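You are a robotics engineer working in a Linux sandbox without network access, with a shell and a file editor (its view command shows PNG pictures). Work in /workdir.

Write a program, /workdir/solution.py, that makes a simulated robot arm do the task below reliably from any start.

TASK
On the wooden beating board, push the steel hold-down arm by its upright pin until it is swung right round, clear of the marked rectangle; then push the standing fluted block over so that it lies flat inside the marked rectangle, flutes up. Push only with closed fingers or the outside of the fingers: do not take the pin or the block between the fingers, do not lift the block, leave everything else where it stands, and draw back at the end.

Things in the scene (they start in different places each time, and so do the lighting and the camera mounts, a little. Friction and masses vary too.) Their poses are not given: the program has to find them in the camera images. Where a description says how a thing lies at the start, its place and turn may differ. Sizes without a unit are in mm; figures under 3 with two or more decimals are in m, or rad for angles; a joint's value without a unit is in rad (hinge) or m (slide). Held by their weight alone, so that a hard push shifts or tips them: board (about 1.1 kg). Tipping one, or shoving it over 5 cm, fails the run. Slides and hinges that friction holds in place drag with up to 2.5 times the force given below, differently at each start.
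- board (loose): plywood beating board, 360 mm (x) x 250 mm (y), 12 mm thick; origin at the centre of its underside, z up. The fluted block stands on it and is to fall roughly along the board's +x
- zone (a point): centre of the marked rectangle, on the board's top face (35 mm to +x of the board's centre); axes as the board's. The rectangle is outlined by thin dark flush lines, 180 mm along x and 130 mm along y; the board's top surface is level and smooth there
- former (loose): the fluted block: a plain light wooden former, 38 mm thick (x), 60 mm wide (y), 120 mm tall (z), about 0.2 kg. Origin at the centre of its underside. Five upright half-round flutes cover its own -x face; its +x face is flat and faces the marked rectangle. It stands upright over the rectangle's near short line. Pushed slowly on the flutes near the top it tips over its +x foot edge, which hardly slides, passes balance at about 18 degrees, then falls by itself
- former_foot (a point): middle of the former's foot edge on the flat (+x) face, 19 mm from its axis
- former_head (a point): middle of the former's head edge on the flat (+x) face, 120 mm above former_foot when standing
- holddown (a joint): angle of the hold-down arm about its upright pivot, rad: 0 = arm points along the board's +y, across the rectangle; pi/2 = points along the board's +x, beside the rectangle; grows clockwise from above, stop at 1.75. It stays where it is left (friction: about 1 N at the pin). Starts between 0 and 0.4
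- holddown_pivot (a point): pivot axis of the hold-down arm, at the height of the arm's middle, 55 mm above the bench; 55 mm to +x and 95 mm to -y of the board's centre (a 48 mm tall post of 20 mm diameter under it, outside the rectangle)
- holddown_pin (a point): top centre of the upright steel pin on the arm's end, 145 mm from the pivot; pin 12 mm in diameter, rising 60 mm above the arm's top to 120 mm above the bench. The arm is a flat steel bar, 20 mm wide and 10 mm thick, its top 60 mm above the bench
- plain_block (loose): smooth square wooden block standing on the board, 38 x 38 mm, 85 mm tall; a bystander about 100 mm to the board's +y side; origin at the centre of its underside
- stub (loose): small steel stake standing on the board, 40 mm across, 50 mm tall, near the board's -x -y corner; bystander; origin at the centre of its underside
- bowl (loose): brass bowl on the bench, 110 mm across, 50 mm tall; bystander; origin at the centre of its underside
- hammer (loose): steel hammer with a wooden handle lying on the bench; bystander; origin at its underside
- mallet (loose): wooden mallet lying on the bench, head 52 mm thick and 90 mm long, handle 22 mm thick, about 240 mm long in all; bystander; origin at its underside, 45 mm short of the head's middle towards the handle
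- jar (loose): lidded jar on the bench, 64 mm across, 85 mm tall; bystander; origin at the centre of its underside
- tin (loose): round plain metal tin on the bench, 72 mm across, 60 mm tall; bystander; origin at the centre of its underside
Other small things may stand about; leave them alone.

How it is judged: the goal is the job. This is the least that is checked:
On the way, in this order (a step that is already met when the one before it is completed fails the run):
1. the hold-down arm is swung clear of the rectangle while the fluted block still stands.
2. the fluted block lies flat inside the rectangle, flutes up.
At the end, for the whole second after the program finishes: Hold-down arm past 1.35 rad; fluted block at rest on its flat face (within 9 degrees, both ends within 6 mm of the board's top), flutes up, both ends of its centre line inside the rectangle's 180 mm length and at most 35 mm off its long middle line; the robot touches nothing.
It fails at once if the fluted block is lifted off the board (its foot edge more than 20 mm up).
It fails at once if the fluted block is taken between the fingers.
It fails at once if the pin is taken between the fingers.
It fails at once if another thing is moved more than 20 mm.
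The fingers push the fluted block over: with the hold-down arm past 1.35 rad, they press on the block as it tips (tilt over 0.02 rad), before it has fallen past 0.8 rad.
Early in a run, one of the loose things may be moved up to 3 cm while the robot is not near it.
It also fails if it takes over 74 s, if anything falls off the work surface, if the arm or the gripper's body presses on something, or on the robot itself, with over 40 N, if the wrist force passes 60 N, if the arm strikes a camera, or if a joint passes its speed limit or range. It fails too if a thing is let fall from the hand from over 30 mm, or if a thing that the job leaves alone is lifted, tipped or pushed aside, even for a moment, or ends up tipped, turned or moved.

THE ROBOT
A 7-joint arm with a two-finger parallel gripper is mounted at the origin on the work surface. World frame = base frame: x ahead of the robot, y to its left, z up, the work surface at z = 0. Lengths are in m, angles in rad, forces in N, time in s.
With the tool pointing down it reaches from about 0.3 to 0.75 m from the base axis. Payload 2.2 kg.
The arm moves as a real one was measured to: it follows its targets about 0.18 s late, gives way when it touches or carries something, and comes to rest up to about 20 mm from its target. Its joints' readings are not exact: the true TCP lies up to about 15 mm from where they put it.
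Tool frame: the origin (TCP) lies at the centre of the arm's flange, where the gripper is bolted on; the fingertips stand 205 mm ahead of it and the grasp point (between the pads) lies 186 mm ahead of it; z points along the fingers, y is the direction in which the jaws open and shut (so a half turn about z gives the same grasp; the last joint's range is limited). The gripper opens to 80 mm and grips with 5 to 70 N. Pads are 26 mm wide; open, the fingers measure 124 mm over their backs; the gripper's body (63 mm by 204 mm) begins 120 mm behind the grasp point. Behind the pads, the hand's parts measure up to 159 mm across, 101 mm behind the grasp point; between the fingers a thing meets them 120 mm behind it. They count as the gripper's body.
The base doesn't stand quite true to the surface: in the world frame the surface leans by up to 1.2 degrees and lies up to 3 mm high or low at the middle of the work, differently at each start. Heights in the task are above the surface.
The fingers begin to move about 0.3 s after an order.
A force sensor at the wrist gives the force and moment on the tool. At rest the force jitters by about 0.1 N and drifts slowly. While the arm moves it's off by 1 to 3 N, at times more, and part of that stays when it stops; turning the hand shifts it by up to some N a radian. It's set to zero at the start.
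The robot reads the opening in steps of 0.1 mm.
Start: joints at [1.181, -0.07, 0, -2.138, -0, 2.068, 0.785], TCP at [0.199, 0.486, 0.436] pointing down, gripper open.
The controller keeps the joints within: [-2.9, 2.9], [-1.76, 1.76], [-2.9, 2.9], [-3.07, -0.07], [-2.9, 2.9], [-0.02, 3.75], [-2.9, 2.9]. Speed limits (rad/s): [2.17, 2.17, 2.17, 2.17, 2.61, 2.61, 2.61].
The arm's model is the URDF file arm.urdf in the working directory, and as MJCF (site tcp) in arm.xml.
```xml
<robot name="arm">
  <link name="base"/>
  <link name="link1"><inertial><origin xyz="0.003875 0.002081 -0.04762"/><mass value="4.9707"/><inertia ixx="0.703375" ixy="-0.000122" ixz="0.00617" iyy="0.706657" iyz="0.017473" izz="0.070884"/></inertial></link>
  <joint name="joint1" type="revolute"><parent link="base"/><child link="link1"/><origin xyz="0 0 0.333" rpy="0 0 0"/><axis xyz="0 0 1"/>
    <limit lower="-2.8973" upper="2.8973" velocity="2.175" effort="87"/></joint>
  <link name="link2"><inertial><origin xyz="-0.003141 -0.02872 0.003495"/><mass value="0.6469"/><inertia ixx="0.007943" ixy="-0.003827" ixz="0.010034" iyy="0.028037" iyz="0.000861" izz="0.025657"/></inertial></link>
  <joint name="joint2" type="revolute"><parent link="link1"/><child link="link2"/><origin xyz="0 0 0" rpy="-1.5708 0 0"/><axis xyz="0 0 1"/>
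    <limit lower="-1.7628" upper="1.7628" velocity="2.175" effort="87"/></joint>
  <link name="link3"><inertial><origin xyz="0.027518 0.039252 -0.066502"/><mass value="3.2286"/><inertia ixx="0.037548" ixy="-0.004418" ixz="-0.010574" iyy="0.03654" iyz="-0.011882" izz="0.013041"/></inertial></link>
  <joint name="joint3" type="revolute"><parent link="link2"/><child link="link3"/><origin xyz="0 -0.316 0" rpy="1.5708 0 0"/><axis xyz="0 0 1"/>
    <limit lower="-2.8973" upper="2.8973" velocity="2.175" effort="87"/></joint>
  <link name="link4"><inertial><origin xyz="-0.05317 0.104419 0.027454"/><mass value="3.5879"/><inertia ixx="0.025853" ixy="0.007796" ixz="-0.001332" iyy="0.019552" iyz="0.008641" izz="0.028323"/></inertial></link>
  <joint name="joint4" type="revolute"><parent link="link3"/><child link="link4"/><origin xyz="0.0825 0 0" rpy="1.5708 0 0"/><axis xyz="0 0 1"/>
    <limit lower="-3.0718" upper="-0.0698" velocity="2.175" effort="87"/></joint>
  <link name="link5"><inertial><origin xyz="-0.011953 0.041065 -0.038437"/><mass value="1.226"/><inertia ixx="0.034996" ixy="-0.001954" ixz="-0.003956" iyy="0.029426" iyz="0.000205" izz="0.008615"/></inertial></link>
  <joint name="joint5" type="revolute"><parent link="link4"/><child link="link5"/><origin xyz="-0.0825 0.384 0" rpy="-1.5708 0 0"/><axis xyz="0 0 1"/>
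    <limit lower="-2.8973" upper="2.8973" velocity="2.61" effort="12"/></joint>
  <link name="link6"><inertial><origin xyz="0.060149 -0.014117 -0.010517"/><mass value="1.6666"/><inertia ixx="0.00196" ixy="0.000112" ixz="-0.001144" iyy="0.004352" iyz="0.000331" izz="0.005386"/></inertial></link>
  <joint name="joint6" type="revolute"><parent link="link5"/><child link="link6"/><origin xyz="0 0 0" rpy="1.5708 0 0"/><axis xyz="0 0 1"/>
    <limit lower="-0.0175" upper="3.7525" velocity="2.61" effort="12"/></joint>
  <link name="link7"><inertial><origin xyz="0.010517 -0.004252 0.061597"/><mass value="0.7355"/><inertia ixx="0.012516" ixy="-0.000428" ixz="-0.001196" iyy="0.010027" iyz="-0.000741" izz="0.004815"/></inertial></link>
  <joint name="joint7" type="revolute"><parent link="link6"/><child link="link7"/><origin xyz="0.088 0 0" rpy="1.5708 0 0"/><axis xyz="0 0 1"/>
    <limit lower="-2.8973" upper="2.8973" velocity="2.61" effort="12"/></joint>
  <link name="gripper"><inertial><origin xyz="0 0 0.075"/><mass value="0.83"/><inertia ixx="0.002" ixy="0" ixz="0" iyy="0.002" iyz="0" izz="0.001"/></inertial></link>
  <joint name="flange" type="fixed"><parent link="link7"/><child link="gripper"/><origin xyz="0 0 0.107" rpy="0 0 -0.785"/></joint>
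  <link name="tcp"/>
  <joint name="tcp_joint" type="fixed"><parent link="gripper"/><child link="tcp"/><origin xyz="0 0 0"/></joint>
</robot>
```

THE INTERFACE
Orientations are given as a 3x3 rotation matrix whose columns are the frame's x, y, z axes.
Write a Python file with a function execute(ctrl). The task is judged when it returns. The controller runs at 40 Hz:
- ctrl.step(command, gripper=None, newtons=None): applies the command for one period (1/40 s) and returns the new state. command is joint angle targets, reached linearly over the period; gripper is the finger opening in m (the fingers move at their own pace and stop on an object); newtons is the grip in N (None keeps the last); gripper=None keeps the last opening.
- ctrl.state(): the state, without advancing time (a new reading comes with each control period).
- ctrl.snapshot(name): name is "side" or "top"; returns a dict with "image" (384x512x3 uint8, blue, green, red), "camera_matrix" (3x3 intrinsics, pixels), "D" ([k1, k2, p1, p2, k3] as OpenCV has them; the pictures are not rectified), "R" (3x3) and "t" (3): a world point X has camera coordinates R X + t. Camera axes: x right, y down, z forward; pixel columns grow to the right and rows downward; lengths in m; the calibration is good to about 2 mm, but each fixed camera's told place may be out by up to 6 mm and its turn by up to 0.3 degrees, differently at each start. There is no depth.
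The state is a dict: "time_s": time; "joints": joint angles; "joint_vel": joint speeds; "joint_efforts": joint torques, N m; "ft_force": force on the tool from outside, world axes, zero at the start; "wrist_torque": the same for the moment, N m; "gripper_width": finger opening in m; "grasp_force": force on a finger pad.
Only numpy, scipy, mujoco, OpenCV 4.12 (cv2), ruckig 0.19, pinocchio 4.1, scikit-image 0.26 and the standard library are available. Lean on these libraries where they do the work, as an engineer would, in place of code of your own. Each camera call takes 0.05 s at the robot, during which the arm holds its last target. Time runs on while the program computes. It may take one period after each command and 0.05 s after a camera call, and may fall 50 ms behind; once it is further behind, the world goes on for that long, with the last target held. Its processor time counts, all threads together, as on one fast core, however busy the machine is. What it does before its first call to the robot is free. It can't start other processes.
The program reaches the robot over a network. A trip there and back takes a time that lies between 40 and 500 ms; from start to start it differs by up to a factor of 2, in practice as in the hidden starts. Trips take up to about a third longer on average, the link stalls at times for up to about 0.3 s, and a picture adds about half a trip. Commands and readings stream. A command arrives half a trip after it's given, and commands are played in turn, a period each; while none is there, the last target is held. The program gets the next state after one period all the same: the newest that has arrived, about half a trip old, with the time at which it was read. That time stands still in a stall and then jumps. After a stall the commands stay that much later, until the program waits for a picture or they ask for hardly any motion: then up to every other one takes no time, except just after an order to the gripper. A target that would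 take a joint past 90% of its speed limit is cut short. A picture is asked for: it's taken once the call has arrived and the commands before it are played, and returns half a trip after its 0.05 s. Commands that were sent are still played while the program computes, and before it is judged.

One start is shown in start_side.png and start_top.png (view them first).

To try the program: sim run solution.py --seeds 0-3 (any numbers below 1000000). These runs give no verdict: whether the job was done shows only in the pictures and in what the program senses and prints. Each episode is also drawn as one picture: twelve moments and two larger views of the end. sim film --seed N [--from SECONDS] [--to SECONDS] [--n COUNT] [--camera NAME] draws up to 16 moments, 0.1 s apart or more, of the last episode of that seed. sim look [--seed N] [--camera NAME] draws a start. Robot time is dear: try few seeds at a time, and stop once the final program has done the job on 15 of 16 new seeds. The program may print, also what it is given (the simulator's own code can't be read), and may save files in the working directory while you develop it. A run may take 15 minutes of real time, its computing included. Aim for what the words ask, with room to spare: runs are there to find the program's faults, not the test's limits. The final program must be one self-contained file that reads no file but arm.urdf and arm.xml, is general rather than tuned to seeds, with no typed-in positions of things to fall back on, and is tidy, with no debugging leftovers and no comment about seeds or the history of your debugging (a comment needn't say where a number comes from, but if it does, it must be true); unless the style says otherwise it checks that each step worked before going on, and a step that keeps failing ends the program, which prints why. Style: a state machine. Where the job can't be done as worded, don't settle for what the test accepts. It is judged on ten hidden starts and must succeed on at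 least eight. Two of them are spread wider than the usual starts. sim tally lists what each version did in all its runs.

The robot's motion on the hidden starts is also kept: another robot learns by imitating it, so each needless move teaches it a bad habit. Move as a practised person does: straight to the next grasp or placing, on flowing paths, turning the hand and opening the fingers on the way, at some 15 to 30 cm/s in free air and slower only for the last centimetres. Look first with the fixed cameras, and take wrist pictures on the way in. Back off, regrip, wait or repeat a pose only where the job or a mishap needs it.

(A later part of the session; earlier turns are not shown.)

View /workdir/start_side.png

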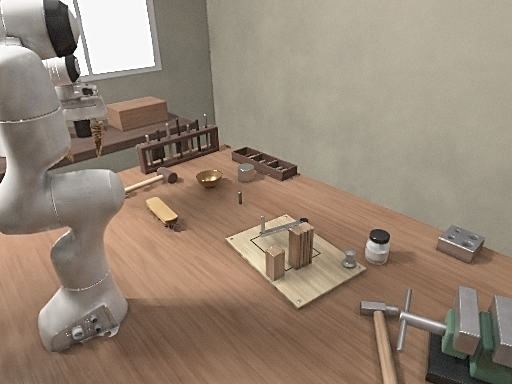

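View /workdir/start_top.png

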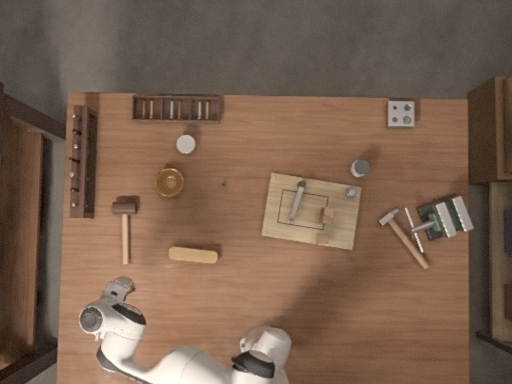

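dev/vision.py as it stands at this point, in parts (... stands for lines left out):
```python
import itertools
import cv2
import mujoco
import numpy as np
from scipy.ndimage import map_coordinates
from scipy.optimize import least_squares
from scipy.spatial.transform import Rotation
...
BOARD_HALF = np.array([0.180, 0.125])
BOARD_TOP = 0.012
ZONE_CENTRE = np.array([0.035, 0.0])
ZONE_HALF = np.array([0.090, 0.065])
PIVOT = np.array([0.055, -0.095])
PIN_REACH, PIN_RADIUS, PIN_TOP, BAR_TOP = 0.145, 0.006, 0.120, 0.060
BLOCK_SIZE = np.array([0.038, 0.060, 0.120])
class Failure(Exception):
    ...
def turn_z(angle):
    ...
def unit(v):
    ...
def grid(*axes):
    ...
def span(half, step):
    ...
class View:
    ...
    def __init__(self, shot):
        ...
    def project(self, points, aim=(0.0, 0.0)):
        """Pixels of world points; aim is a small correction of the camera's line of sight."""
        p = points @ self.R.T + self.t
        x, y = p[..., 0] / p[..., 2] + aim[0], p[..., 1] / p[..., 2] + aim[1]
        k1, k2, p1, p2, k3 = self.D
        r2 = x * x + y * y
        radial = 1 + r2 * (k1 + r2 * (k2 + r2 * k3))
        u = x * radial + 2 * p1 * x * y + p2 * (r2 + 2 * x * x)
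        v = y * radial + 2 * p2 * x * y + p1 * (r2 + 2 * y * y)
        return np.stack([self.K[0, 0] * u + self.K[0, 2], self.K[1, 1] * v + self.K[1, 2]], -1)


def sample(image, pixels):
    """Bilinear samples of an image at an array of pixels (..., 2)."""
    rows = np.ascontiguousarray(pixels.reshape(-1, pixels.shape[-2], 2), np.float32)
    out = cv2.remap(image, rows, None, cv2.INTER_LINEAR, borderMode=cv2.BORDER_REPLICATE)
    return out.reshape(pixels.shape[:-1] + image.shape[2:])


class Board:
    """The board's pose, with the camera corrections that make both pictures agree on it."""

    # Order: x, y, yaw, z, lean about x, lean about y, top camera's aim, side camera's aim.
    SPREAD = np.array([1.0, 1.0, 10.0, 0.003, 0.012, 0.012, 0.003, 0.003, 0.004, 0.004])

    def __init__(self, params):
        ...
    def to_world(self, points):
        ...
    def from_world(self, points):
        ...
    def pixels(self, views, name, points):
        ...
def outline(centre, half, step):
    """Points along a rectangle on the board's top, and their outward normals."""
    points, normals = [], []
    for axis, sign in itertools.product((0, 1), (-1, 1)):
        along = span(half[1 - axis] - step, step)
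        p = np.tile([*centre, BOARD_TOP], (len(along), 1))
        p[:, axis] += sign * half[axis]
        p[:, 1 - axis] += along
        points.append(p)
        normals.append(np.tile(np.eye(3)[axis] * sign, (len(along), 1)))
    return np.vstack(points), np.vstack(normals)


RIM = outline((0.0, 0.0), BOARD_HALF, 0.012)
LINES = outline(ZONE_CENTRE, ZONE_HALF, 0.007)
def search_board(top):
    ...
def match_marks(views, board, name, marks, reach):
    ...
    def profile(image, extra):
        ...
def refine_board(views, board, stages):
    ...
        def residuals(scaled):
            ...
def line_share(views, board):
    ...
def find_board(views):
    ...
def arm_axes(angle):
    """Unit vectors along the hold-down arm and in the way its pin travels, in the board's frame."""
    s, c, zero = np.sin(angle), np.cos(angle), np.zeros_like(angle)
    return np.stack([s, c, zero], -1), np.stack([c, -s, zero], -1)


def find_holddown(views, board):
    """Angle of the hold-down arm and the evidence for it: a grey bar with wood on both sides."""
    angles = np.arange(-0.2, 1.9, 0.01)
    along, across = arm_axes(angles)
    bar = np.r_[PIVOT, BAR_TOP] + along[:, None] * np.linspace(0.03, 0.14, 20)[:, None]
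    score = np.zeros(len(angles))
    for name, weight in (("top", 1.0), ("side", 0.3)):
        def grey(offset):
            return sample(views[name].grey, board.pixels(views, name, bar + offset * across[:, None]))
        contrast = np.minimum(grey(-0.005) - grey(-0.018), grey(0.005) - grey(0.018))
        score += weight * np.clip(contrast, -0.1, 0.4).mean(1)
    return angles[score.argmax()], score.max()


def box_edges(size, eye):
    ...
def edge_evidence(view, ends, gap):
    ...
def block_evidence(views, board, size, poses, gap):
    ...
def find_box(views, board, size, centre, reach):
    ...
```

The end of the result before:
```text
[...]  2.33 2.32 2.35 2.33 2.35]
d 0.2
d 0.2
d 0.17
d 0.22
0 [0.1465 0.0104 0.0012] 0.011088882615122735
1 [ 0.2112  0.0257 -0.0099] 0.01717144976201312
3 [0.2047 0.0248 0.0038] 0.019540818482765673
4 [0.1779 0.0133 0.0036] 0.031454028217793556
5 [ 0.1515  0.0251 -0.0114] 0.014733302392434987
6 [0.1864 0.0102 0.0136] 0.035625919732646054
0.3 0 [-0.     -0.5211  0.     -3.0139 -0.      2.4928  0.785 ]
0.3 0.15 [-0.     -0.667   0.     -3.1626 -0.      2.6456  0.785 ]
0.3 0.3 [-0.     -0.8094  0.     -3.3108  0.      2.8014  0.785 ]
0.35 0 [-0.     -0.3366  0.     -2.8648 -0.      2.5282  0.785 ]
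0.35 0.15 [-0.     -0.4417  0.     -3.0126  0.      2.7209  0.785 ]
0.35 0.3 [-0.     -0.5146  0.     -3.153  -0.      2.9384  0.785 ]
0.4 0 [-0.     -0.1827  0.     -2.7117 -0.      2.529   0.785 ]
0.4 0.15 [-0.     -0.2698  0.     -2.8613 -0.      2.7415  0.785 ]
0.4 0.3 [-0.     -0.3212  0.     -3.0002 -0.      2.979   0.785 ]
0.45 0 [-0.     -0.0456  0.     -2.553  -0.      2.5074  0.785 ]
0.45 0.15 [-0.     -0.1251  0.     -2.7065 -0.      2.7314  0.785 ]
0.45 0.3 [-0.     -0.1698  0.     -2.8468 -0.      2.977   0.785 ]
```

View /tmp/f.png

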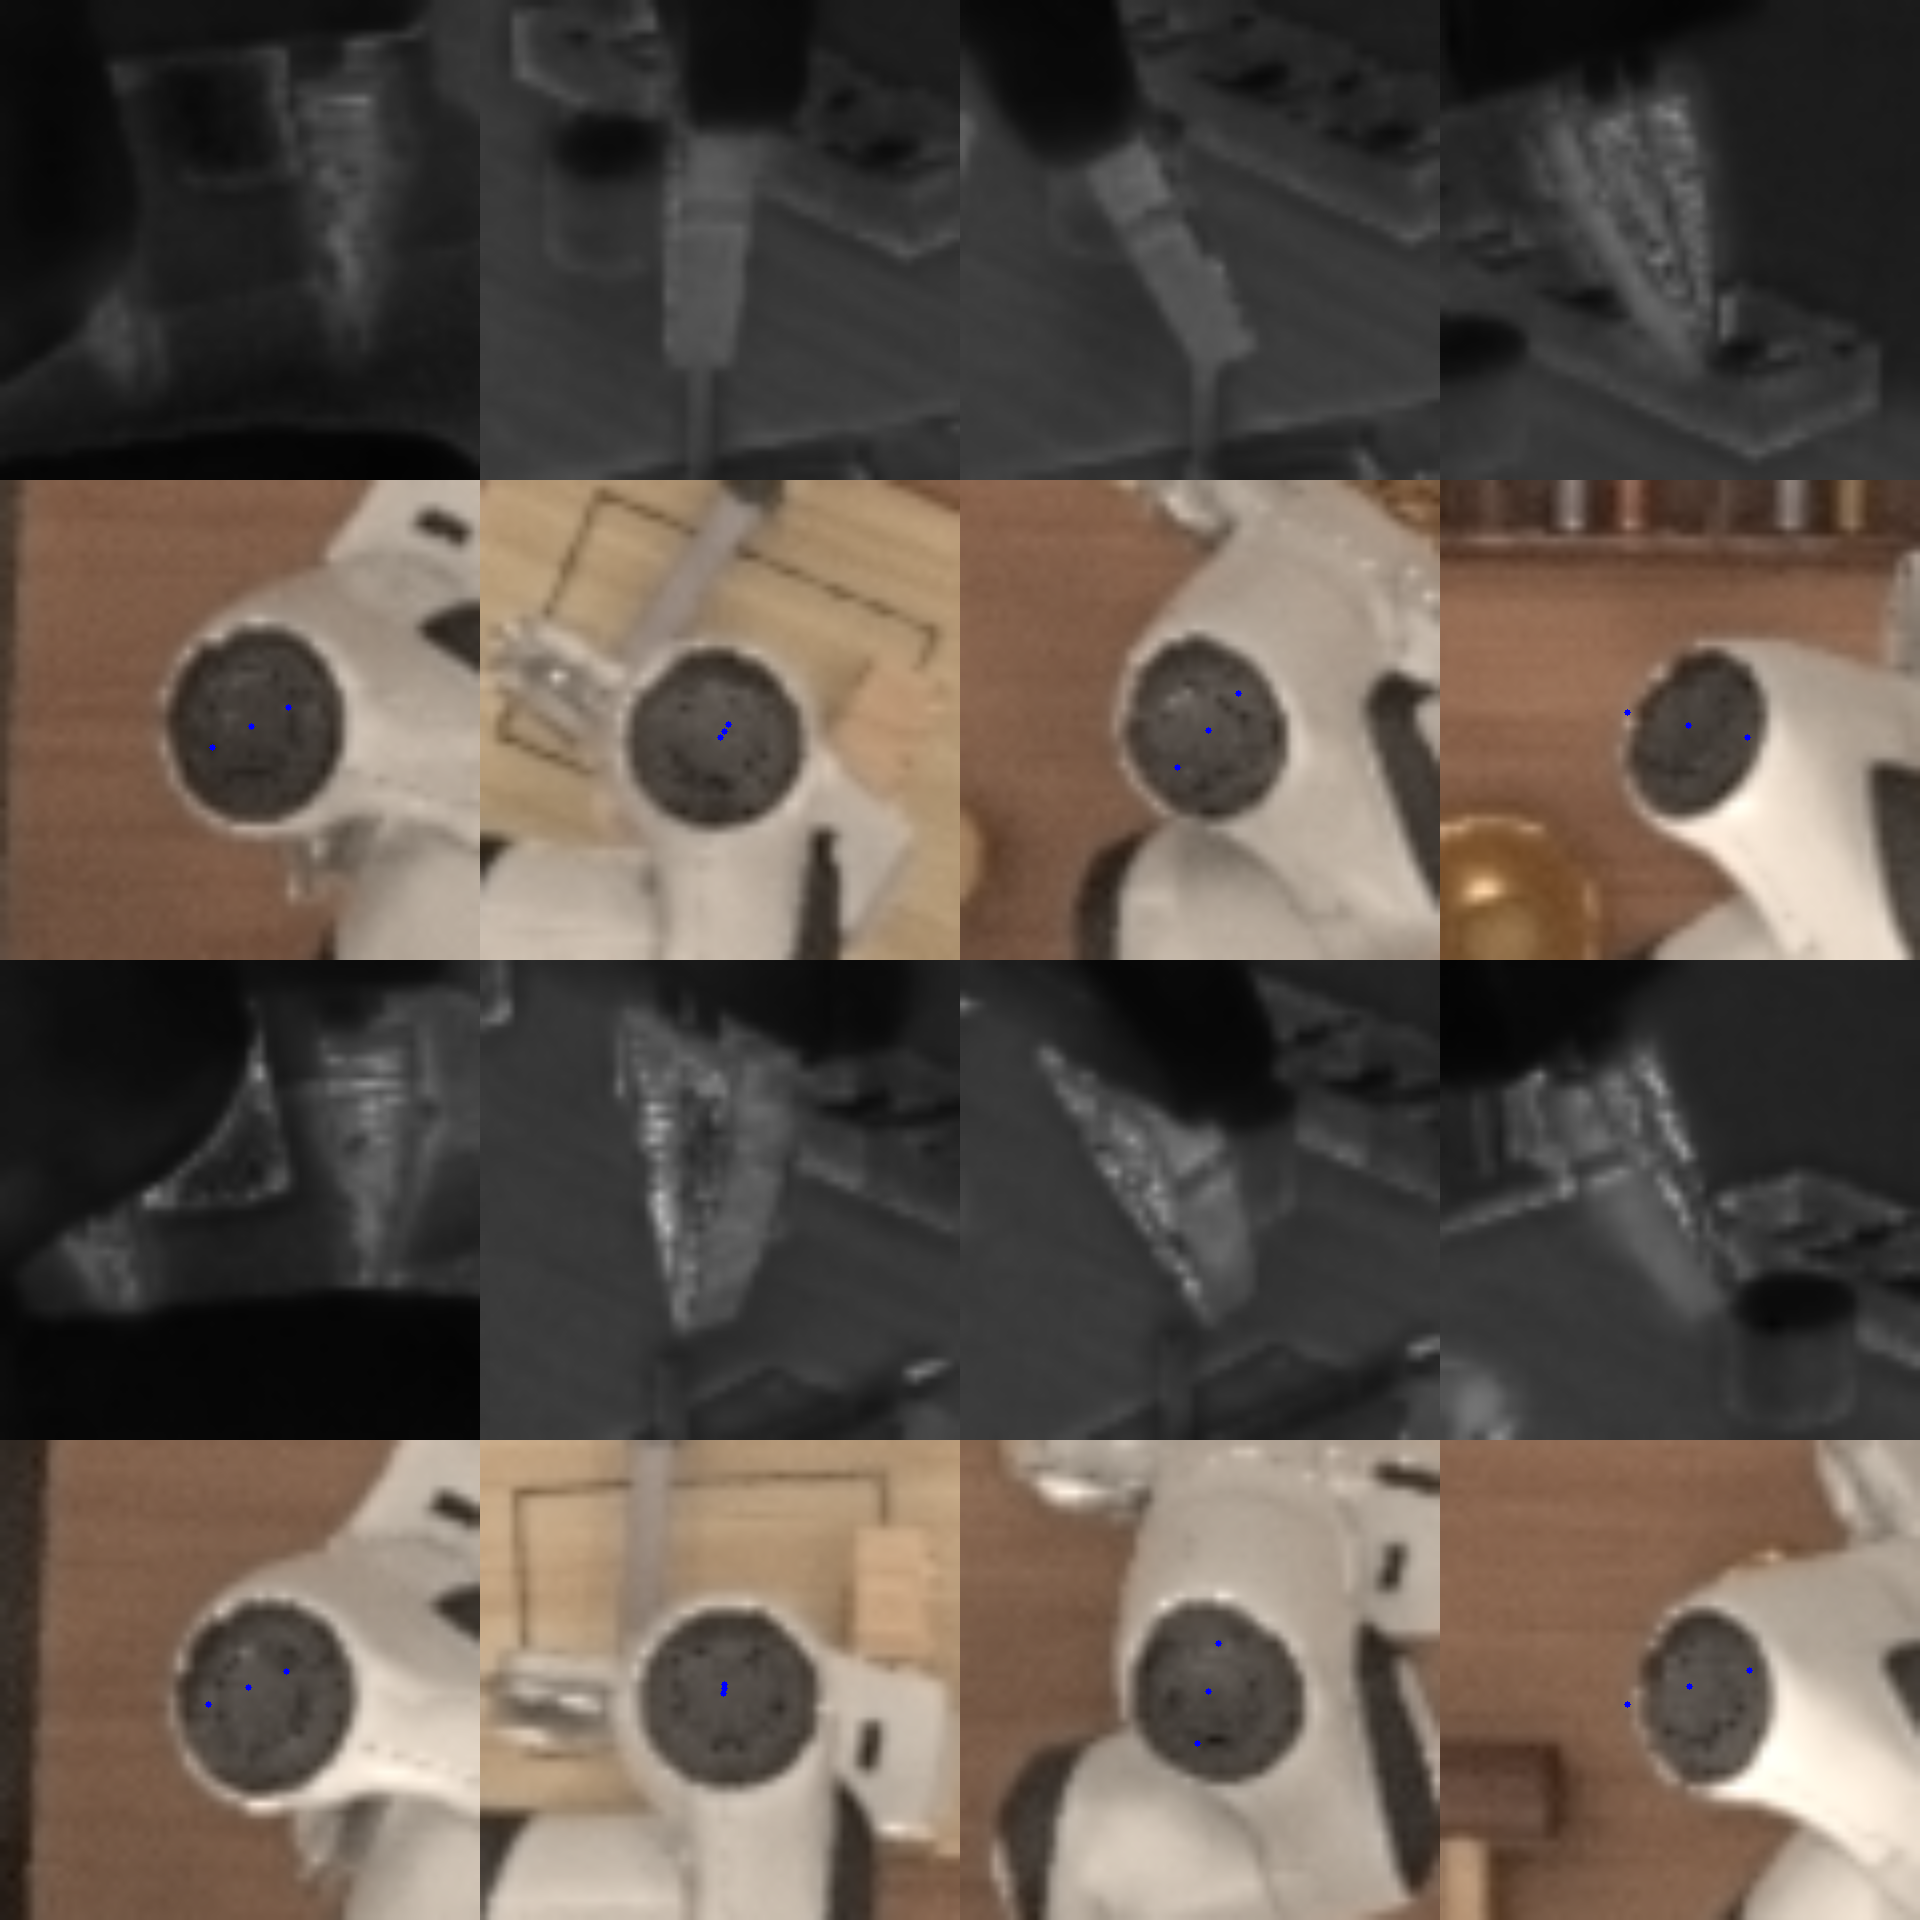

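```bash
cd /workdir; cat > solution.py <<'E'
"""Swing the hold-down arm clear by its pin, then push the fluted block over into the rectangle.

Both pushes are made with the back of the closed fingers. The board, the hold-down arm and the
block are found by fitting their known shapes to the two fixed cameras' pictures. The hand is
sighted in the same pictures, which takes out the error of the joint readings.
"""
import itertools
from collections import Counter
from enum import Enum, auto

import cv2
import mujoco
import numpy as np
from scipy.optimize import least_squares
from scipy.signal.windows import hann
from scipy.ndimage import convolve1d

cv2.setNumThreads(1)

# The scene in the board's frame (origin at the centre of its underside). Units: m, rad, s, N.
BOARD_HALF = np.array([0.180, 0.125])
BOARD_TOP = 0.012
ZONE_CENTRE = np.array([0.035, 0.0])
ZONE_HALF = np.array([0.090, 0.065])
PIVOT = np.array([0.055, -0.095, 0.0])
PIN_REACH, PIN_RADIUS, PIN_TOP, BAR_TOP = 0.145, 0.006, 0.120, 0.060
STANDING = np.array([0.038, 0.060, 0.120])
LYING = STANDING[::-1]
UP = np.array([0.0, 0.0, 1.0])

# The hand: the closed fingers make a wedge, and a black cap sits on the wrist's axis.
FINGER_LENGTH, FINGER_WIDTH = 0.205, 0.026
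TIP_THICKNESS, FINGER_TAPER = 0.004, 0.3
CAP_HEIGHT, CAP_RADIUS = 0.385, 0.033

# How each joint trails its target: with speed (beyond the lag all share), by friction, by weight.
PERIOD = 1 / 40
JOINT_LAG = np.array([0.04, 0.10, 0.04, 0.10, 0.05, 0.05, 0.05])
JOINT_FRICTION = np.array([0.008, 0.020, 0.0, 0.022, 0.018, 0.018, 0.024])
JOINT_SAG = np.array([0.0, 0.010, 0.0, 0.0, 0.0, 0.006, 0.0])

# The job.
SWING_GOAL, SWING_CLEAR = 1.63, 1.48
TRAVEL_HEIGHT = 0.168
PIN_PUSH_HEIGHT = 0.080
BLOCK_PUSH_HEIGHT = BOARD_TOP + STANDING[2] - 0.020
BLOCK_PUSH_LENGTH = 0.050
BLOCK_PUSH_PITCH = 0.32
FAST, DESCENT, SWING_SPEED, TOUCH = 0.28, 0.15, 0.13, 0.055
TURN_SPEED = 1.0
FORCE_LIMIT = 12.0
ATTEMPTS = 3


class Failure(Exception):
    """The job cannot go on."""


class Blocked(Exception):
    """The hand met far more force than either push needs."""


def turn_z(angle):
    c, s = np.cos(angle), np.sin(angle)
    return np.array([[c, -s, 0.0], [s, c, 0.0], [0.0, 0.0, 1.0]])


def turn(*vector):
    return cv2.Rodrigues(np.array(vector, float))[0]


def unit(v):
    return v / np.linalg.norm(v, axis=-1, keepdims=True)


def grid(*axes):
    return np.stack(np.meshgrid(*axes, indexing="ij"), -1).reshape(-1, len(axes))


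def span(half, step):
    n = round(half / step)
    return np.arange(-n, n + 1) * step


def arm_axes(angle):
    """Unit vectors along the hold-down arm and in the way its pin travels, in the board's frame."""
    s, c, zero = np.sin(angle), np.cos(angle), np.zeros_like(angle)
    return np.stack([s, c, zero], -1), np.stack([c, -s, zero], -1)


def finger_thickness(above_tip):
    return TIP_THICKNESS + FINGER_TAPER * above_tip


# ---------------------------------------------------------------------------------- seeing

class View:
    """One picture: its camera model, and colour ratios that hardly depend on the lighting."""

    def __init__(self, shot, joints):
        self.K, self.D, self.R, self.t = (np.asarray(shot[k], float) for k in ("camera_matrix", "D", "R", "t"))
        self.place = -self.R.T @ self.t
        self.joints = np.array(joints)
        blue, green, red = cv2.split(np.log(cv2.GaussianBlur(shot["image"].astype(np.float32), (0, 0), 0.6) + 4.0))
        self.light = (blue + green + red) / 3
        self.pale = green - red
        self.grey = blue - red
        self.amber = green - blue
        self.colour = cv2.merge([self.light, 3 * self.pale, 1.5 * self.grey])

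    def project(self, points, aim=(0.0, 0.0)):
        """Pixels of world points; aim is a small correction of the camera's line of sight."""
        p = points @ self.R.T + self.t
        x, y = p[..., 0] / p[..., 2] + aim[0], p[..., 1] / p[..., 2] + aim[1]
        k1, k2, p1, p2, k3 = self.D
        r2 = x * x + y * y
        radial = 1 + r2 * (k1 + r2 * (k2 + r2 * k3))
        u = x * radial + 2 * p1 * x * y + p2 * (r2 + 2 * x * x)
        v = y * radial + 2 * p2 * x * y + p1 * (r2 + 2 * y * y)
        return np.stack([self.K[0, 0] * u + self.K[0, 2], self.K[1, 1] * v + self.K[1, 2]], -1)


def sample(image, pixels):
    """Bilinear samples of an image at pixels of shape (rows, columns, 2)."""
    return cv2.remap(image, np.ascontiguousarray(pixels, np.float32), None, cv2.INTER_LINEAR,
                     borderMode=cv2.BORDER_REPLICATE)


class Board:
    """The board's pose, with the camera corrections that make both pictures agree on it."""

    # Parameters: x, y, yaw, z, lean about x and y, the top camera's aim, the side camera's aim.
    SPREAD = np.array([1.0, 1.0, 10.0, 0.0015, 0.006, 0.006, 0.0015, 0.0015, 0.002, 0.002])

    def __init__(self, params):
        self.params = np.array(params, float)
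        x, y, self.yaw, z, lean_x, lean_y = self.params[:6]
        self.origin = np.array([x, y, z])
        self.R = turn(lean_x, lean_y, 0.0) @ turn_z(self.yaw)
        self.aim = {"top": self.params[6:8], "side": self.params[8:10]}

    def to_world(self, points):
        return points @ self.R.T + self.origin

    def from_world(self, points):
        return (points - self.origin) @ self.R

    def pixels(self, views, name, points):
        return views[name].project(self.to_world(points), self.aim[name])


def outline(centre, half, step):
    """Points along a rectangle on the board's top, and their outward normals."""
    points, normals = [], []
    for axis, sign in itertools.product((0, 1), (-1, 1)):
        along = span(half[1 - axis] - step, step)
        side = np.tile([*centre, BOARD_TOP], (len(along), 1))
        side[:, axis] += sign * half[axis]
        side[:, 1 - axis] += along
        points.append(side)
        normals.append(np.tile(np.eye(3)[axis] * sign, (len(along), 1)))
    return np.vstack(points), np.vstack(normals)


RIM = outline((0.0, 0.0), BOARD_HALF, 0.012)
LINES = outline(ZONE_CENTRE, ZONE_HALF, 0.007)


def search_board(top):
    """Rough x, y and yaw (up to a half turn) of the board: a matched filter over the arm's reach."""
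    cell = 0.008
    xs, ys = np.arange(0.1, 1.0, cell), np.arange(-0.7, 0.7, cell)
    plan = sample(top.pale, top.project(grid(xs, ys, [BOARD_TOP]).reshape(len(xs), len(ys), 3)))
    plan = np.clip(plan - np.median(plan), 0.0, 0.12)
    reach = span(0.25, cell)
    cells = grid(reach, reach, [0.0])
    best = (-np.inf,)
    for yaw in np.arange(0.0, np.pi, np.radians(4)):
        outside = np.max(np.abs(cells @ turn_z(yaw))[:, :2] - BOARD_HALF, axis=1)
        inner, ring = outside < 0, (outside >= 0) & (outside < 0.025)
        kernel = (inner / inner.sum() - ring / ring.sum()).reshape(len(reach), -1).astype(np.float32)
        _, score, _, (j, i) = cv2.minMaxLoc(cv2.filter2D(plan, -1, kernel, borderType=cv2.BORDER_REPLICATE))
        best = max(best, (score, xs[i], ys[j], yaw))
    return best[1:]


def match_marks(views, board, name, marks, reach):
    """Look across the board's rim or its dark lines for where they really run in one picture."""
    points, outward = marks
    view = views[name]
    at = board.pixels(views, name, points)
    along = unit(board.pixels(views, name, points + 0.005 * np.cross(outward, UP)) - at)
    normal = along[:, ::-1] * [1, -1]
    normal *= np.sign(np.sum(normal * (board.pixels(views, name, points + 0.005 * outward) - at), 1))[:, None]
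    shifts = span(reach, 0.25)

    def profile(image, extra):
        centre = at[:, None] + (shifts + extra)[None, :, None] * normal[:, None]
        return sum(sample(image, centre + k * along[:, None]) for k in (-1, 0, 1)) / 3

    if marks is LINES:
        response = np.minimum(profile(view.light, -2), profile(view.light, 2)) - profile(view.light, 0)
    else:
        image = view.light + 2 * view.pale
        response = profile(image, -0.75) - profile(image, 0.75)
    peak = response.argmax(1)
    good = (response.max(1) > 0.08) & (peak > 0) & (peak < len(shifts) - 1)
    return points[good], (at + shifts[peak][:, None] * normal)[good], normal[good]


def refine_board(views, board, names, reaches, free):
    """Fit the first `free` parameters of the board to its rim and lines in the named pictures."""
    for reach in reaches:
        matches = [(name, weight, *match_marks(views, board, name, marks, reach))
                   for name in names for marks, weight in ((RIM, 1.25), (LINES, 2.5))]
        expected = np.r_[board.params[:3], np.zeros(7)]

        def moved(step):
            return Board(board.params + 0.01 * np.r_[step, np.zeros(10 - free)])

        def residuals(step):
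            trial = moved(step)
            misses = [weight * np.sum((trial.pixels(views, name, points) - found) * normal, 1)
                      for name, weight, points, found, normal in matches]
            return np.r_[np.arcsinh(np.concatenate(misses)), (trial.params - expected) / Board.SPREAD]

        board = moved(least_squares(residuals, np.zeros(free), method="lm", max_nfev=80, xtol=1e-3, ftol=1e-3).x)
    return board


def board_evidence(views, board):
    """The share of the rectangle's lines that is seen where this pose puts it."""
    return np.mean([len(match_marks(views, board, name, LINES, 1.0)[0]) for name in views]) / len(LINES[0])


def find_board(views):
    x, y, yaw = search_board(views["top"])
    fits = [refine_board(views, Board([x, y, yaw + half] + [0.0] * 7), ["top"], (4, 2), 3) for half in (0, np.pi)]
    board = max(fits, key=lambda fit: board_evidence({"top": views["top"]}, fit))
    return refine_board(views, board, list(views), (7, 3, 1.5), 10)


def track_board(views, board):
    """The board in pictures where the arm hides part of it; it may have been shifted since."""
    marks = np.vstack([RIM[0] - 0.005 * RIM[1], RIM[0] + 0.005 * RIM[1]])
    shifts = grid(span(0.04, 0.004), span(0.04, 0.004), [0.0])
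    best = (-np.inf,)
    for twist in span(0.21, 0.03):
        points = board.to_world(marks @ turn_z(twist).T) + shifts[:, None]
        inner, outer = np.split(sample(views["top"].pale, views["top"].project(points, board.aim["top"])), 2, axis=1)
        score = np.clip(inner - outer, 0.0, 0.08).mean(1)
        best = max(best, (score.max(), *shifts[score.argmax(), :2], twist))
    starts = (board, Board(board.params + np.r_[best[1:], np.zeros(7)]))
    fits = [refine_board(views, start, list(views), (2.5, 1.5), 3) for start in starts]
    return max(fits, key=lambda fit: board_evidence(views, fit))


def find_holddown(views, board):
    """Angle of the hold-down arm and the evidence for it: a grey bar with wood on both sides."""
    angles = np.arange(-0.2, 1.9, 0.01)
    along, across = arm_axes(angles)
    bar = PIVOT + BAR_TOP * UP + along[:, None] * np.linspace(0.03, 0.14, 20)[:, None]
    score = np.zeros(len(angles))
    for name, weight in (("top", 1.0), ("side", 0.3)):
        grey = [sample(views[name].grey, board.pixels(views, name, bar + offset * across[:, None]))
                for offset in (-0.018, -0.005, 0.005, 0.018)]
        score += weight * np.clip(np.minimum(grey[1] - grey[0], grey[2] - grey[3]), -0.05, 0.3).mean(1)
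    return angles[score.argmax()], score.max()


def box_edges(size, eye):
    """End points of those edges of a box (origin at the centre of its underside) that eye can see."""
    half = size / 2
    centre = half[2] * UP
    edges = []
    for axis in range(3):
        i, j = (axis + 1) % 3, (axis + 2) % 3
        for si, sj in itertools.product((-1, 1), repeat=2):
            if si * (eye - centre)[i] > half[i] or sj * (eye - centre)[j] > half[j]:
                ends = np.zeros((2, 3))
                ends[:, axis], ends[:, i], ends[:, j] = (-1, 1), si, sj
                edges.append(centre + ends * half)
    return np.array(edges)


def box_evidence(views, board, size, poses, gap=1.0):
    """For a box at each pose (x, y, yaw) on the board: how steadily the colour changes across its edges."""
    x, y, yaw = poses.T[:, :, None, None]
    total = weight = 0.0
    for name, view in views.items():
        edges = box_edges(size, board.from_world(view.place) - [x.mean(), y.mean(), BOARD_TOP])
        ex, ey, ez = np.moveaxis(edges, -1, 0)
        ends = np.stack(np.broadcast_arrays(x + np.cos(yaw) * ex - np.sin(yaw) * ey,
                                            y + np.sin(yaw) * ex + np.cos(yaw) * ey, ez + BOARD_TOP), -1)
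        ends = board.pixels(views, name, ends).astype(np.float32)
        run = ends[:, :, 1:] - ends[:, :, :1]
        length = np.linalg.norm(run, axis=-1, keepdims=True) + 1e-6
        normal = gap * run[..., ::-1] * np.float32([1, -1]) / length
        points = ends[:, :, :1] + run * np.linspace(0.08, 0.92, 8, dtype=np.float32)[:, None]
        left, right = (sample(view.colour, (points + side * normal).reshape(len(poses), -1, 2)) for side in (1, -1))
        step = np.clip(left - right, -0.3, 0.3).reshape(*points.shape[:3], 3).mean(2)
        total += np.sqrt(length[:, :, 0, 0] * np.linalg.norm(step, axis=-1)).sum(1)
        weight += np.sqrt(length[:, :, 0, 0]).sum(1)
    return total / weight


def find_box(views, board, size, centre, reach):
    """Pose (x, y, yaw) of a box near centre and the evidence for it: a coarse search, then a fine one."""
    poses = grid(span(reach, 0.003), span(reach, 0.003), span(0.15, 0.15)) + [*centre, 0.0]
    best = poses[box_evidence(views, board, size, poses, gap=1.25).argmax()]
    poses = best + grid(span(0.004, 0.001), span(0.004, 0.001), span(0.16, 0.04))
    score = box_evidence(views, board, size, poses)
    return poses[score.argmax()], score.max()


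def best_shift(image, inside, outside, limit):
    """The pixel shift that best puts `inside` on high values and `outside` on low ones, and its score."""
    shifts = grid(span(10, 0.5), span(10, 0.5))[:, None]
    score = np.clip(sample(image, inside + shifts) - sample(image, outside + shifts), -limit, limit).mean(1)
    return shifts[score.argmax(), 0], score.max() / limit


def sight_cap(view, aim, tip, R):
    """How far, in pixels, the wrist's black cap is seen from where the joint readings put it."""
    around = np.linspace(0, 2 * np.pi, 36, endpoint=False)
    ring = np.cos(around)[:, None] * R[:, 0] + np.sin(around)[:, None] * R[:, 1]
    inside, outside = (view.project(tip - CAP_HEIGHT * R[:, 2] + (CAP_RADIUS + d) * ring, aim) for d in (-0.003, 0.003))
    return best_shift(-view.light, inside, outside, 1.0)


def sight_fingers(view, empty_view, aim, tip, R):
    """The same for the closed fingers: an amber wedge that is not in the picture of the empty scene."""
    corners = np.array([[x * FINGER_WIDTH / 2, y * finger_thickness(up), -up]
                        for x in (-1, 1) for y in (-1, 1) for up in (0.0, 0.07)])
    pixels = view.project(tip + corners @ R.T, aim)
    hull = cv2.convexHull(pixels.astype(np.float32), returnPoints=False).ravel()
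    inside, outside = [], []
    for a, b in zip(hull, np.roll(hull, -1)):
        if max(corners[a, 2], corners[b, 2]) == 0.0:
            normal = unit(pixels[b] - pixels[a])[::-1] * [1, -1]
            normal *= np.sign(normal @ (pixels[a] - pixels.mean(0)))
            count = 1 + int(np.linalg.norm(pixels[b] - pixels[a]) * (2 if corners[a, 2] == corners[b, 2] else 1))
            points = np.linspace(pixels[a], pixels[b], count, endpoint=False)
            inside.append(points - 1.25 * normal)
            outside.append(points + 1.25 * normal)
    change = np.linalg.norm(view.colour - empty_view.colour, axis=-1)
    image = 0.5 * np.clip(view.amber, 0.0, 0.45) + 0.25 * np.clip(change, 0.0, 0.35)
    return best_shift(image, np.vstack(inside), np.vstack(outside), 0.12)


# ---------------------------------------------------------------------------------- moving

class Kinematics:
    """Kinematics of the point between the fingertips."""

    def __init__(self):
        self.model = mujoco.MjModel.from_xml_path("arm.xml")
        self.data = mujoco.MjData(self.model)

    def forward(self, q):
        self.data.qpos[:] = q
        mujoco.mj_kinematics(self.model, self.data)
        site = self.data.site("tcp")
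        R = site.xmat.reshape(3, 3).copy()
        return site.xpos + FINGER_LENGTH * R[:, 2], R

    def inverse(self, tip, R, q):
        """Joints near q for this pose, with joint 3 at zero (elbow upright); None if out of reach."""
        q = np.array(q)
        J = np.zeros((7, 7))
        J[6, 2] = 1.0
        for _ in range(40):
            now, R_now = self.forward(q)
            error = np.r_[tip - now, cv2.Rodrigues(R @ R_now.T)[0].ravel(), -q[2]]
            if np.abs(error).max() < 5e-5:
                return q
            mujoco.mj_comPos(self.model, self.data)
            mujoco.mj_jac(self.model, self.data, J[:3], J[3:6], now, self.model.body("gripper").id)
            step = np.linalg.solve(J.T @ J + 1e-6 * np.eye(7), J.T @ error)
            q += step * min(1.0, 0.3 / np.abs(step).max())
        return None

    def margin(self, q):
        low, high = self.model.jnt_range.T
        return min((q - low).min(), (high - q).min())


def hand_rotation(pose, facing):
    """Tool frame of a pose (x, y, z, heading, lean, pitch).

    The back of one finger (`facing`, 1 or -1, says which) looks along the heading. Lean puts the
    wrist to the left of the fingertips, and pitch puts it behind them.
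    """
    heading, lean, pitch = pose[3:]
    down = np.array([[0.0, facing, 0.0], [facing, 0.0, 0.0], [0.0, 0.0, -1.0]])
    return turn_z(heading) @ turn(-lean, 0, 0) @ turn(0, -pitch, 0) @ down


class Arm:
    """Plays smooth fingertip paths, making up for the joints' lag, friction and reading errors."""

    def __init__(self, ctrl):
        self.ctrl = ctrl
        self.kin = Kinematics()
        self.q = np.array(ctrl.state()["joints"])
        self.reading_error = np.zeros(7)
        self.sag = JOINT_SAG.copy()
        self.slip = np.zeros(7)
        self.trim = np.zeros(7)
        self.facing, self.pose = None, None

    def start_pose(self, facing, near_heading):
        tip, R = self.kin.forward(self.q)
        heading = np.arctan2(facing * R[1, 1], facing * R[0, 1])
        return np.r_[tip, near_heading + (heading - near_heading + np.pi) % (2 * np.pi) - np.pi, 0.0, 0.0]
E
echo
```

```bash
cd /workdir; python - <<'E'
s=open('solution.py').read()
s=s[:s.index('class Arm:')]
s=s.replace("from scipy.optimize import least_squares\nfrom scipy.signal.windows import hann\nfrom scipy.ndimage import convolve1d\n","from scipy.ndimage import convolve1d\nfrom scipy.optimize import least_squares\n").replace("import Counter","import Counter, deque")
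s+='''def smooth_path(start, legs, blend):
    """Poses, one a period, through legs of (pose, speed); starts, corners and the end are blended."""
    poses = np.array([start] + [pose for pose, _ in legs])
    steps = np.diff(poses, axis=0)
    durations = np.maximum(np.linalg.norm(steps[:, :3], axis=1) / [speed for _, speed in legs],
                           np.linalg.norm(steps[:, 3:], axis=1) / TURN_SPEED)
    times = np.r_[0.0, np.cumsum(durations)]
    window = np.hanning(2 * round(blend / PERIOD / 2) + 1)
    ticks = np.arange(-blend / 2, times[-1] + blend / 2 + PERIOD, PERIOD)
    path = np.column_stack([np.interp(ticks, times, column) for column in poses.T])
    return convolve1d(path, window / window.sum(), axis=0, mode="nearest")[1:]


class Arm:
    """Plays fingertip paths, making up for the joints' lag, friction and reading errors."""

    def __init__(self, ctrl):
        self.ctrl = ctrl
        self.kin = Kinematics()
        self.q = np.array(ctrl.state()["joints"])
        self.facing = None
        self.pose = None                  # where the fingertips should be now
        self.misreading = np.zeros(3)     # fingertips as the cameras see them, less as the joints put them
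        self.trim = np.zeros(3)           # added to the pose so that the fingertips really get there
        self.slip = np.zeros(7)           # the way each joint last moved, -1 to 1
        self.elapsed = 0.0
        self.recent = deque(maxlen=60)

    def pose_facing(self, facing, near_heading):
        """The present upright hand as a pose, were this finger to do the pushing."""
        tip, R = self.kin.forward(self.q)
        heading = np.arctan2(facing * R[1, 1], facing * R[0, 1])
        return np.r_[tip, near_heading + (heading - near_heading + np.pi) % (2 * np.pi) - np.pi, 0.0, 0.0]

    def can_reach(self, poses, facing):
        q = self.q
        for pose in poses:
            q = self.kin.inverse(pose[:3], hand_rotation(pose, facing), q)
            if q is None or self.kin.margin(q) < 0.11:
                return False
        return True

    def tip(self, state):
        return self.kin.forward(state["joints"])[0] + self.misreading

    def rebase(self):
        """At rest: start the next path from where the fingertips really are, with no jump in the target."""
        miss = self.pose[:3] - self.tip(self.ctrl.state())
        self.trim += miss
        self.pose = self.pose - np.r_[miss, np.zeros(3)]
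        self.recent.clear()

    def move(self, legs, blend=0.45, guarded=True):
        rest_force = np.array(self.ctrl.state()["ft_force"])
        for pose in smooth_path(self.pose, legs, blend):
            self.recent.append((pose, np.linalg.norm(pose[:3] - self.pose[:3]) / PERIOD))
            state = self.step(pose)
            # Readings come late, so they are compared with the nearest recent pose.
            tip = self.tip(state)
            reached, speed = min(self.recent, key=lambda past: np.sum((past[0][:3] - tip) ** 2))
            if 0.02 < speed < 1.1 * DESCENT:
                self.trim += TRIM_RATE * PERIOD * np.clip(reached[:3] - tip, -0.01, 0.01)
            if guarded and np.linalg.norm(state["ft_force"] - rest_force) > FORCE_LIMIT:
                raise Blocked(reached)

    def step(self, pose):
        q = self.kin.inverse(pose[:3] + self.trim, hand_rotation(pose, self.facing), self.q)
        if q is None or self.kin.margin(q) < 0.0:
            raise Failure("the path leaves the arm's reach")
        change = q - self.q
        self.slip = np.clip(self.slip + change / 0.008, -1.0, 1.0)
        self.elapsed += PERIOD
        command = q + JOINT_LAG * change / PERIOD + JOINT_FRICTION * self.slip - JOINT_SAG * min(self.elapsed, 1.0)
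        self.q, self.pose = q, pose
        low, high = self.kin.model.jnt_range.T
        return self.ctrl.step(np.clip(command, low + 0.03, high - 0.03), gripper=0.0, newtons=15.0)


# ---------------------------------------------------------------------------------- the job

class State(Enum):
    SURVEY = auto()
    REACH_PIN = auto()
    SIGHT_HAND = auto()
    SWING = auto()
    CHECK_SWING = auto()
    REACH_BLOCK = auto()
    TIP = auto()
    CHECK_BLOCK = auto()
    BACK_OFF = auto()
    DONE = auto()


class Job:
    """The state machine: each state's method does one step and returns the next state."""

    def __init__(self, ctrl):
        self.ctrl = ctrl
        self.arm = Arm(ctrl)
        self.tries = Counter()
        self.empty_views = self.board = None
        self.angle = None       # of the hold-down arm
        self.block = None       # x, y, yaw of the standing block on the board
        self.lean = None        # of the hand while it pushes the pin
        self.blocked_at = None

    def run(self):
        state = State.SURVEY
        while state is not State.DONE:
            self.tries[state] += 1
            if self.tries[state] > ATTEMPTS:
                raise Failure(f"step {state.name} did not work in {ATTEMPTS} attempts")
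            try:
                state = getattr(self, state.name.lower())()
            except Blocked as blocked:
                print(f"{state.name}: the hand met an obstacle")
                self.blocked_at, state = blocked.args[0], State.BACK_OFF

    # Looking

    def look(self):
        return {name: View(self.ctrl.snapshot(name), self.ctrl.state()["joints"]) for name in ("top", "side")}

    def look_again(self):
        """New pictures, with the board's pose and the hold-down arm's angle brought up to date."""
        views = self.look()
        board = track_board(views, self.board)
        if board_evidence(views, board) > BOARD_SEEN / 2:
            self.board = board
        angle, evidence = find_holddown(views, self.board)
        if evidence > ARM_SEEN:
            self.angle = angle
        return views

    def block_stands(self, views):
        """Whether the block is seen standing; its pose is brought up to date if it has been moved."""
        side = {"side": views["side"]}
        pose, evidence = find_box(side, self.board, STANDING, self.block[:2], 0.036)
        nearby = self.block + grid(span(0.004, 0.001), span(0.004, 0.001), span(0.08, 0.04))
        if evidence > 1.1 * box_evidence(side, self.board, STANDING, nearby).max():
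            self.block = pose
        return evidence > BLOCK_SEEN

    def measure_misreading(self, views):
        """Offset of the fingertips from their sightings; the cap is only a loose guide to them."""
        rows, values = [np.eye(3) / 0.012], [self.arm.misreading / 0.012]
        for name, height, spread in (("top", CAP_HEIGHT, 1.5), ("side", 0.0, 0.6)):
            view, aim = views[name], self.board.aim[name]
            tip, R = self.arm.kin.forward(view.joints)
            if name == "top":
                shift, evidence = sight_cap(view, aim, tip, R)
            else:
                shift, evidence = sight_fingers(view, self.empty_views[name], aim, tip, R)
            if evidence < HAND_SEEN:
                return None
            point = tip - height * R[:, 2]
            rows.append((view.project(point + 0.001 * np.eye(3)) - view.project(point)).T / 0.001 / spread)
            values.append(shift / spread)
        return np.linalg.lstsq(np.vstack(rows), np.concatenate(values), rcond=None)[0]

    # Poses of the hand

    def hand_pose(self, point, heading, lean=0.0, pitch=0.0):
        return np.r_[self.board.to_world(point), self.board.yaw + heading, lean, pitch]

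    def at_pin(self, angle, back=0.0, height=PIN_PUSH_HEIGHT):
        """A finger's back against the pin, or `back` short of it. The hand turns half as fast as the arm."""
        hand_angle = 0.25 + 0.5 * angle
        outward, forward = arm_axes(hand_angle)
        overlap = PIN_TOP - PIN_PUSH_HEIGHT
        point = (PIVOT + PIN_REACH * arm_axes(angle)[0] + height * UP
                 - (PIN_RADIUS + finger_thickness(overlap / np.cos(self.lean)) + back) * forward
                 - 0.8 * overlap * np.tan(self.lean) * outward)
        return self.hand_pose(point, -hand_angle, lean=self.lean)

    def gap_behind_pin(self):
        """How far behind the pin the fingers come down: less where the block leaves little room."""
        pin = PIVOT + PIN_REACH * arm_axes(self.angle)[0]
        room = np.hypot(pin[0] - self.block[0] - STANDING[0] / 2, max(0.0, pin[1] - self.block[1] - STANDING[1] / 2))
        fingers = 2 * finger_thickness(BOARD_TOP + STANDING[2] - PIN_PUSH_HEIGHT)
        return np.clip((room - PIN_RADIUS - fingers) / 2, 0.006, 0.018)

    def at_block(self, ahead, height=BLOCK_PUSH_HEIGHT):
        """The fingertips `ahead` of the standing block's fluted face."""
        heading = np.clip(self.block[2] / 2, -0.1, 0.1)
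        offset = [ahead - STANDING[0] / 2 - TIP_THICKNESS, 0.0, height]
        return self.hand_pose(np.r_[self.block[:2], 0.0] + turn_z(heading) @ offset, heading, pitch=BLOCK_PUSH_PITCH)

    def over_block(self):
        return self.at_block(-0.020, TRAVEL_HEIGHT)

    def drawn_back(self):
        """Above the board's side nearest the robot, out of both cameras' sight of the rectangle."""
        pose = self.at_block(0.0, 0.24)
        distance = np.linalg.norm(pose[:2])
        pose[:2] *= max(distance - 0.12, 0.33) / distance
        pose[5] = 0.0
        return pose

    # States

    def survey(self):
        """Find everything, and choose a way of holding the hand that keeps the joints in range."""
        views = self.empty_views = self.look()
        self.board = find_board(views)
        self.angle, arm_evidence = find_holddown(views, self.board)
        near_line = ZONE_CENTRE - [ZONE_HALF[0], 0.0]
        self.block, block_evidence = find_box(views, self.board, STANDING, near_line, 0.048)
        if board_evidence(views, self.board) < BOARD_SEEN or arm_evidence < ARM_SEEN or block_evidence < BLOCK_SEEN:
            print("SURVEY: the board, the hold-down arm or the block is not seen")
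            return State.SURVEY
        for facing, self.lean in itertools.product((-1, 1), (0.3, 0.15, 0.0)):
            poses = [self.at_pin(angle) for angle in np.linspace(self.angle, SWING_GOAL, 4)]
            poses += [self.over_block(), self.at_block(BLOCK_PUSH_LENGTH)]
            start = self.arm.pose_facing(facing, poses[0][3])
            if self.arm.can_reach([(start + poses[0]) / 2] + poses, facing):
                self.arm.facing, self.arm.pose = facing, start
                return State.REACH_PIN
        raise Failure("the pin or the block is out of the arm's reach")

    def reach_pin(self):
        self.arm.move([(self.at_pin(self.angle, self.gap_behind_pin(), TRAVEL_HEIGHT), FAST)], blend=0.8)
        return State.SIGHT_HAND

    def sight_hand(self):
        views = self.look_again()
        misreading = self.measure_misreading(views)
        if misreading is None or not self.block_stands(views):
            print("SIGHT_HAND: the hand or the standing block is not seen")
            return State.SIGHT_HAND
        if self.ctrl.state()["gripper_width"] > 0.004:
            raise Failure("the fingers did not close")
        self.arm.misreading = misreading
        self.arm.rebase()
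        return State.SWING

    def swing(self):
        """Come down behind the pin, push it round, and go on over the block to its fluted side."""
        gap = self.gap_behind_pin()
        legs = [(self.at_pin(self.angle, gap, PIN_TOP + 0.025), DESCENT), (self.at_pin(self.angle, gap), DESCENT),
                (self.at_pin(self.angle), TOUCH)]
        for angle in np.linspace(self.angle, SWING_GOAL, 30)[1:]:
            near_an_end = min(angle - self.angle, SWING_GOAL - angle) < 0.06
            legs.append((self.at_pin(angle), TOUCH if near_an_end else SWING_SPEED))
        legs += [(self.at_pin(SWING_GOAL, 0.004, PIN_PUSH_HEIGHT + 0.005), TOUCH),
                 (self.at_pin(SWING_GOAL, 0.025, TRAVEL_HEIGHT - 0.015), FAST), (self.over_block(), FAST)]
        self.arm.move(legs)
        return State.CHECK_SWING

    def check_swing(self):
        views = self.look_again()
        self.arm.rebase()
        if not self.block_stands(views):
            print("CHECK_SWING: the block is not seen standing")
            return State.CHECK_SWING
        if self.angle < SWING_CLEAR:
            print(f"CHECK_SWING: the hold-down arm is only at {self.angle:.2f} rad")
            return State.REACH_PIN
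        return State.TIP

    def reach_block(self):
        self.arm.move([(self.over_block(), FAST)], blend=0.6)
        return State.CHECK_SWING

    def tip(self):
        """Come down behind the flutes, push the block slowly past its balance, and draw back."""
        self.arm.move([(self.at_block(-0.020, BOARD_TOP + STANDING[2] + 0.015), DESCENT),
                       (self.at_block(-0.015), DESCENT), (self.at_block(BLOCK_PUSH_LENGTH), TOUCH),
                       (self.at_block(BLOCK_PUSH_LENGTH, BLOCK_PUSH_HEIGHT + 0.04), DESCENT),
                       (self.drawn_back(), FAST)])
        return State.CHECK_BLOCK

    def check_block(self):
        views = self.look_again()
        self.arm.rebase()
        fallen_centre = self.block[:2] + [(STANDING[0] + STANDING[2]) / 2, 0.0]
        pose, evidence = find_box(views, self.board, LYING, fallen_centre, 0.036)
        if find_box(views, self.board, STANDING, self.block[:2] + [0.015, 0.0], 0.036)[1] > evidence:
            print("CHECK_BLOCK: the block still stands")
            return State.REACH_BLOCK
        corners = grid([-0.5, 0.5], [-0.5, 0.5], [0.0]) * LYING @ turn_z(pose[2]).T
        room = np.min(ZONE_HALF - np.abs(corners[:, :2] + pose[:2] - ZONE_CENTRE))
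        if evidence < BLOCK_SEEN:
            print("CHECK_BLOCK: the block is not seen")
            return State.CHECK_BLOCK
        if room < 0.0:
            raise Failure(f"the block lies {-1000 * room:.0f} mm over the rectangle's line")
        print(f"Done: hold-down arm at {self.angle:.2f} rad, block lying {1000 * room:.0f} mm inside the lines")
        return State.DONE

    def back_off(self):
        """Take the pressure off, rise clear, and take up the unfinished push again."""
        above = self.blocked_at.copy()
        above[2] = max(above[2], self.board.origin[2] + TRAVEL_HEIGHT)
        self.arm.move([(self.blocked_at, DESCENT), (above, DESCENT)], guarded=False)
        return State.REACH_BLOCK if self.tries[State.SWING] else State.REACH_PIN


def execute(ctrl):
    try:
        Job(ctrl).run()
    except Failure as failure:
        print(f"Stopped: {failure}")
'''
s=s.replace("TURN_SPEED = 1.0\n","TURN_SPEED = 1.0\nTRIM_RATE = 0.8\n").replace("ATTEMPTS = 3\n","ATTEMPTS = 3\n\n# The least evidence on which a thing counts as seen.\nBOARD_SEEN, ARM_SEEN, BLOCK_SEEN, HAND_SEEN = 0.35, 0.04, 0.3, 0.2\n")
open('solution.py','w').write(s)
E
cat > dev/tail.py <<'E'


import pickle, time
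class Rec:
    def __init__(s,c): s.c=c; s.log=[]; s.shots=[]; s.job=None
    def state(s): return s.c.state()
    def step(s,q,**k):
        st=s.c.step(q,**k); a=s.job.arm; s.log.append((q,st,a.pose.copy(),a.trim.copy(),a.misreading.copy(),a.q.copy())); return st
    def snapshot(s,n):
        d=s.c.snapshot(n); s.shots.append((n,d,s.c.state(),len(s.log))); return d
def execute(ctrl):
    np.set_printoptions(precision=3,suppress=True,linewidth=200)
    r=Rec(ctrl); j=r.job=Job(r)
    def wrap(name):
        f=getattr(j,name)
        def g():
            o=f(); print(f"{ctrl.state()['time_s']:.1f} {name} b={j.board.params[:3]} a={j.angle:.2f} blk={j.block} lean={j.lean} f={j.arm.facing} mis={j.arm.misreading*1e3} trim={j.arm.trim*1e3}") if name in('survey','sight_hand','check_swing','check_block') else None; return o
        setattr(j,name,g)
    for s in State:
        if s is not State.DONE: wrap(s.name.lower())
    try: j.run()
    except Failure as e: print('Stopped',e)
    f=f'data/r{time.time_ns()}.pkl'; pickle.dump((r.shots,r.log),open(f,'wb')); print(f)
E
cat > dev/run.sh <<'E'
cd /workdir; cat solution.py dev/tail.py > dev/logged.py; sim run dev/logged.py --seeds $1 > /tmp/o.txt; grep -v 'data/r' /tmp/o.txt
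python - <<'P'
import re,os
for s,f in re.findall(r'seed (\d+): .*?(data/r\d+.pkl)',open('/tmp/o.txt').read(),re.S):
    if os.path.exists(f): os.rename(f,f'data/run{s}.pkl')
P
E
cat > dev/t5.py <<'E'
import sys,pickle,glob,time; sys.path.insert(0,'.')
from solution import *
np.set_printoptions(precision=3,suppress=True,linewidth=200)
K=Kinematics()
for f in sorted(glob.glob('data/p*')):
    shots,log=pickle.load(open(f,'rb'))
    V=[{n:View(d[n],d['state']['joints']) for n in ('top','side')} for d in shots]
    b=find_board(V[0]); print(b.params,board_evidence(V[0],b))
    for v in V[1:]:
        t=time.time(); b2=track_board(v,b); tip,R=K.forward(v['top'].joints)
        print(b2.params[:3]-b.params[:3],board_evidence(v,b2),find_holddown(v,b2),sight_cap(v['top'],b.aim['top'],tip,R),sight_fingers(v['side'],V[0]['side'],b.aim['side'],tip,R),time.time()-t)
E
python dev/t5.py
```

```text
[ 0.563 -0.082  1.189  0.    -0.001  0.009 -0.     0.001 -0.001 -0.   ] 0.6428571428571429
[-0. -0.  0.] 0.47619047619047616 (np.float64(0.19000000000000034), np.float64(0.0812055030837655)) (array([-1.,  1.]), np.float32(0.7032454)) (array([-3.,  2.]), np.float32(0.83777624)) 0.0687718391418457
[0. 0. 0.] 0.5773809523809523 (np.float64(0.19000000000000034), np.float64(0.15053578652441502)) (array([-0.5,  0.5]), np.float32(0.5434873)) (array([-3. ,  3.5]), np.float32(0.759415)) 0.06638884544372559
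[ 0.  0. -0.] 0.6428571428571429 (np.float64(0.19000000000000034), np.float64(0.14738695323467255)) (array([-0.5,  0.5]), np.float32(0.45995098)) (array([-2.5,  3. ]), np.float32(0.53857976)) 0.06711530685424805
[ 0. -0. -0.] 0.5535714285714286 (np.float64(0.19000000000000034), np.float64(0.14903221791610122)) (array([-1.,  1.]), np.float32(0.563684)) (array([-3.5,  2.5]), np.float32(0.6209629)) 0.061884164810180664
[ 0.547 -0.016  1.639 -0.     0.    -0.013  0.    -0.002 -0.     0.001] 0.6547619047619048
[ 0.    -0.    -0.001] 0.47619047619047616 (np.float64(0.13000000000000028), np.float64(0.07291891891509295)) (array([0.5, 1. ]), np.float32(0.69564986)) (array([-2.5,  2. ]), np.float32(0.91098106)) 0.06725025177001953
[ 0.    -0.    -0.001] 0.625 (np.float64(0.11000000000000026), np.float64(0.13054164731875062)) (array([1. , 1.5]), np.float32(0.57946765)) (array([-2.5,  2. ]), np.float32(0.8516955)) 0.06771135330200195
[ 0.     0.    -0.001] 0.6726190476190477 (np.float64(0.11000000000000026), np.float64(0.1417617527768016)) (array([0.5, 1.5]), np.float32(0.3991009)) (array([-1.5,  3. ]), np.float32(0.63795453)) 0.0675814151763916
[ 0. -0.  0.] 0.6071428571428571 (np.float64(0.11000000000000026), np.float64(0.13229445973411202)) (array([0.5, 1. ]), np.float32(0.5608689)) (array([-2.5,  3. ]), np.float32(0.6766426)) 0.07181549072265625
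```

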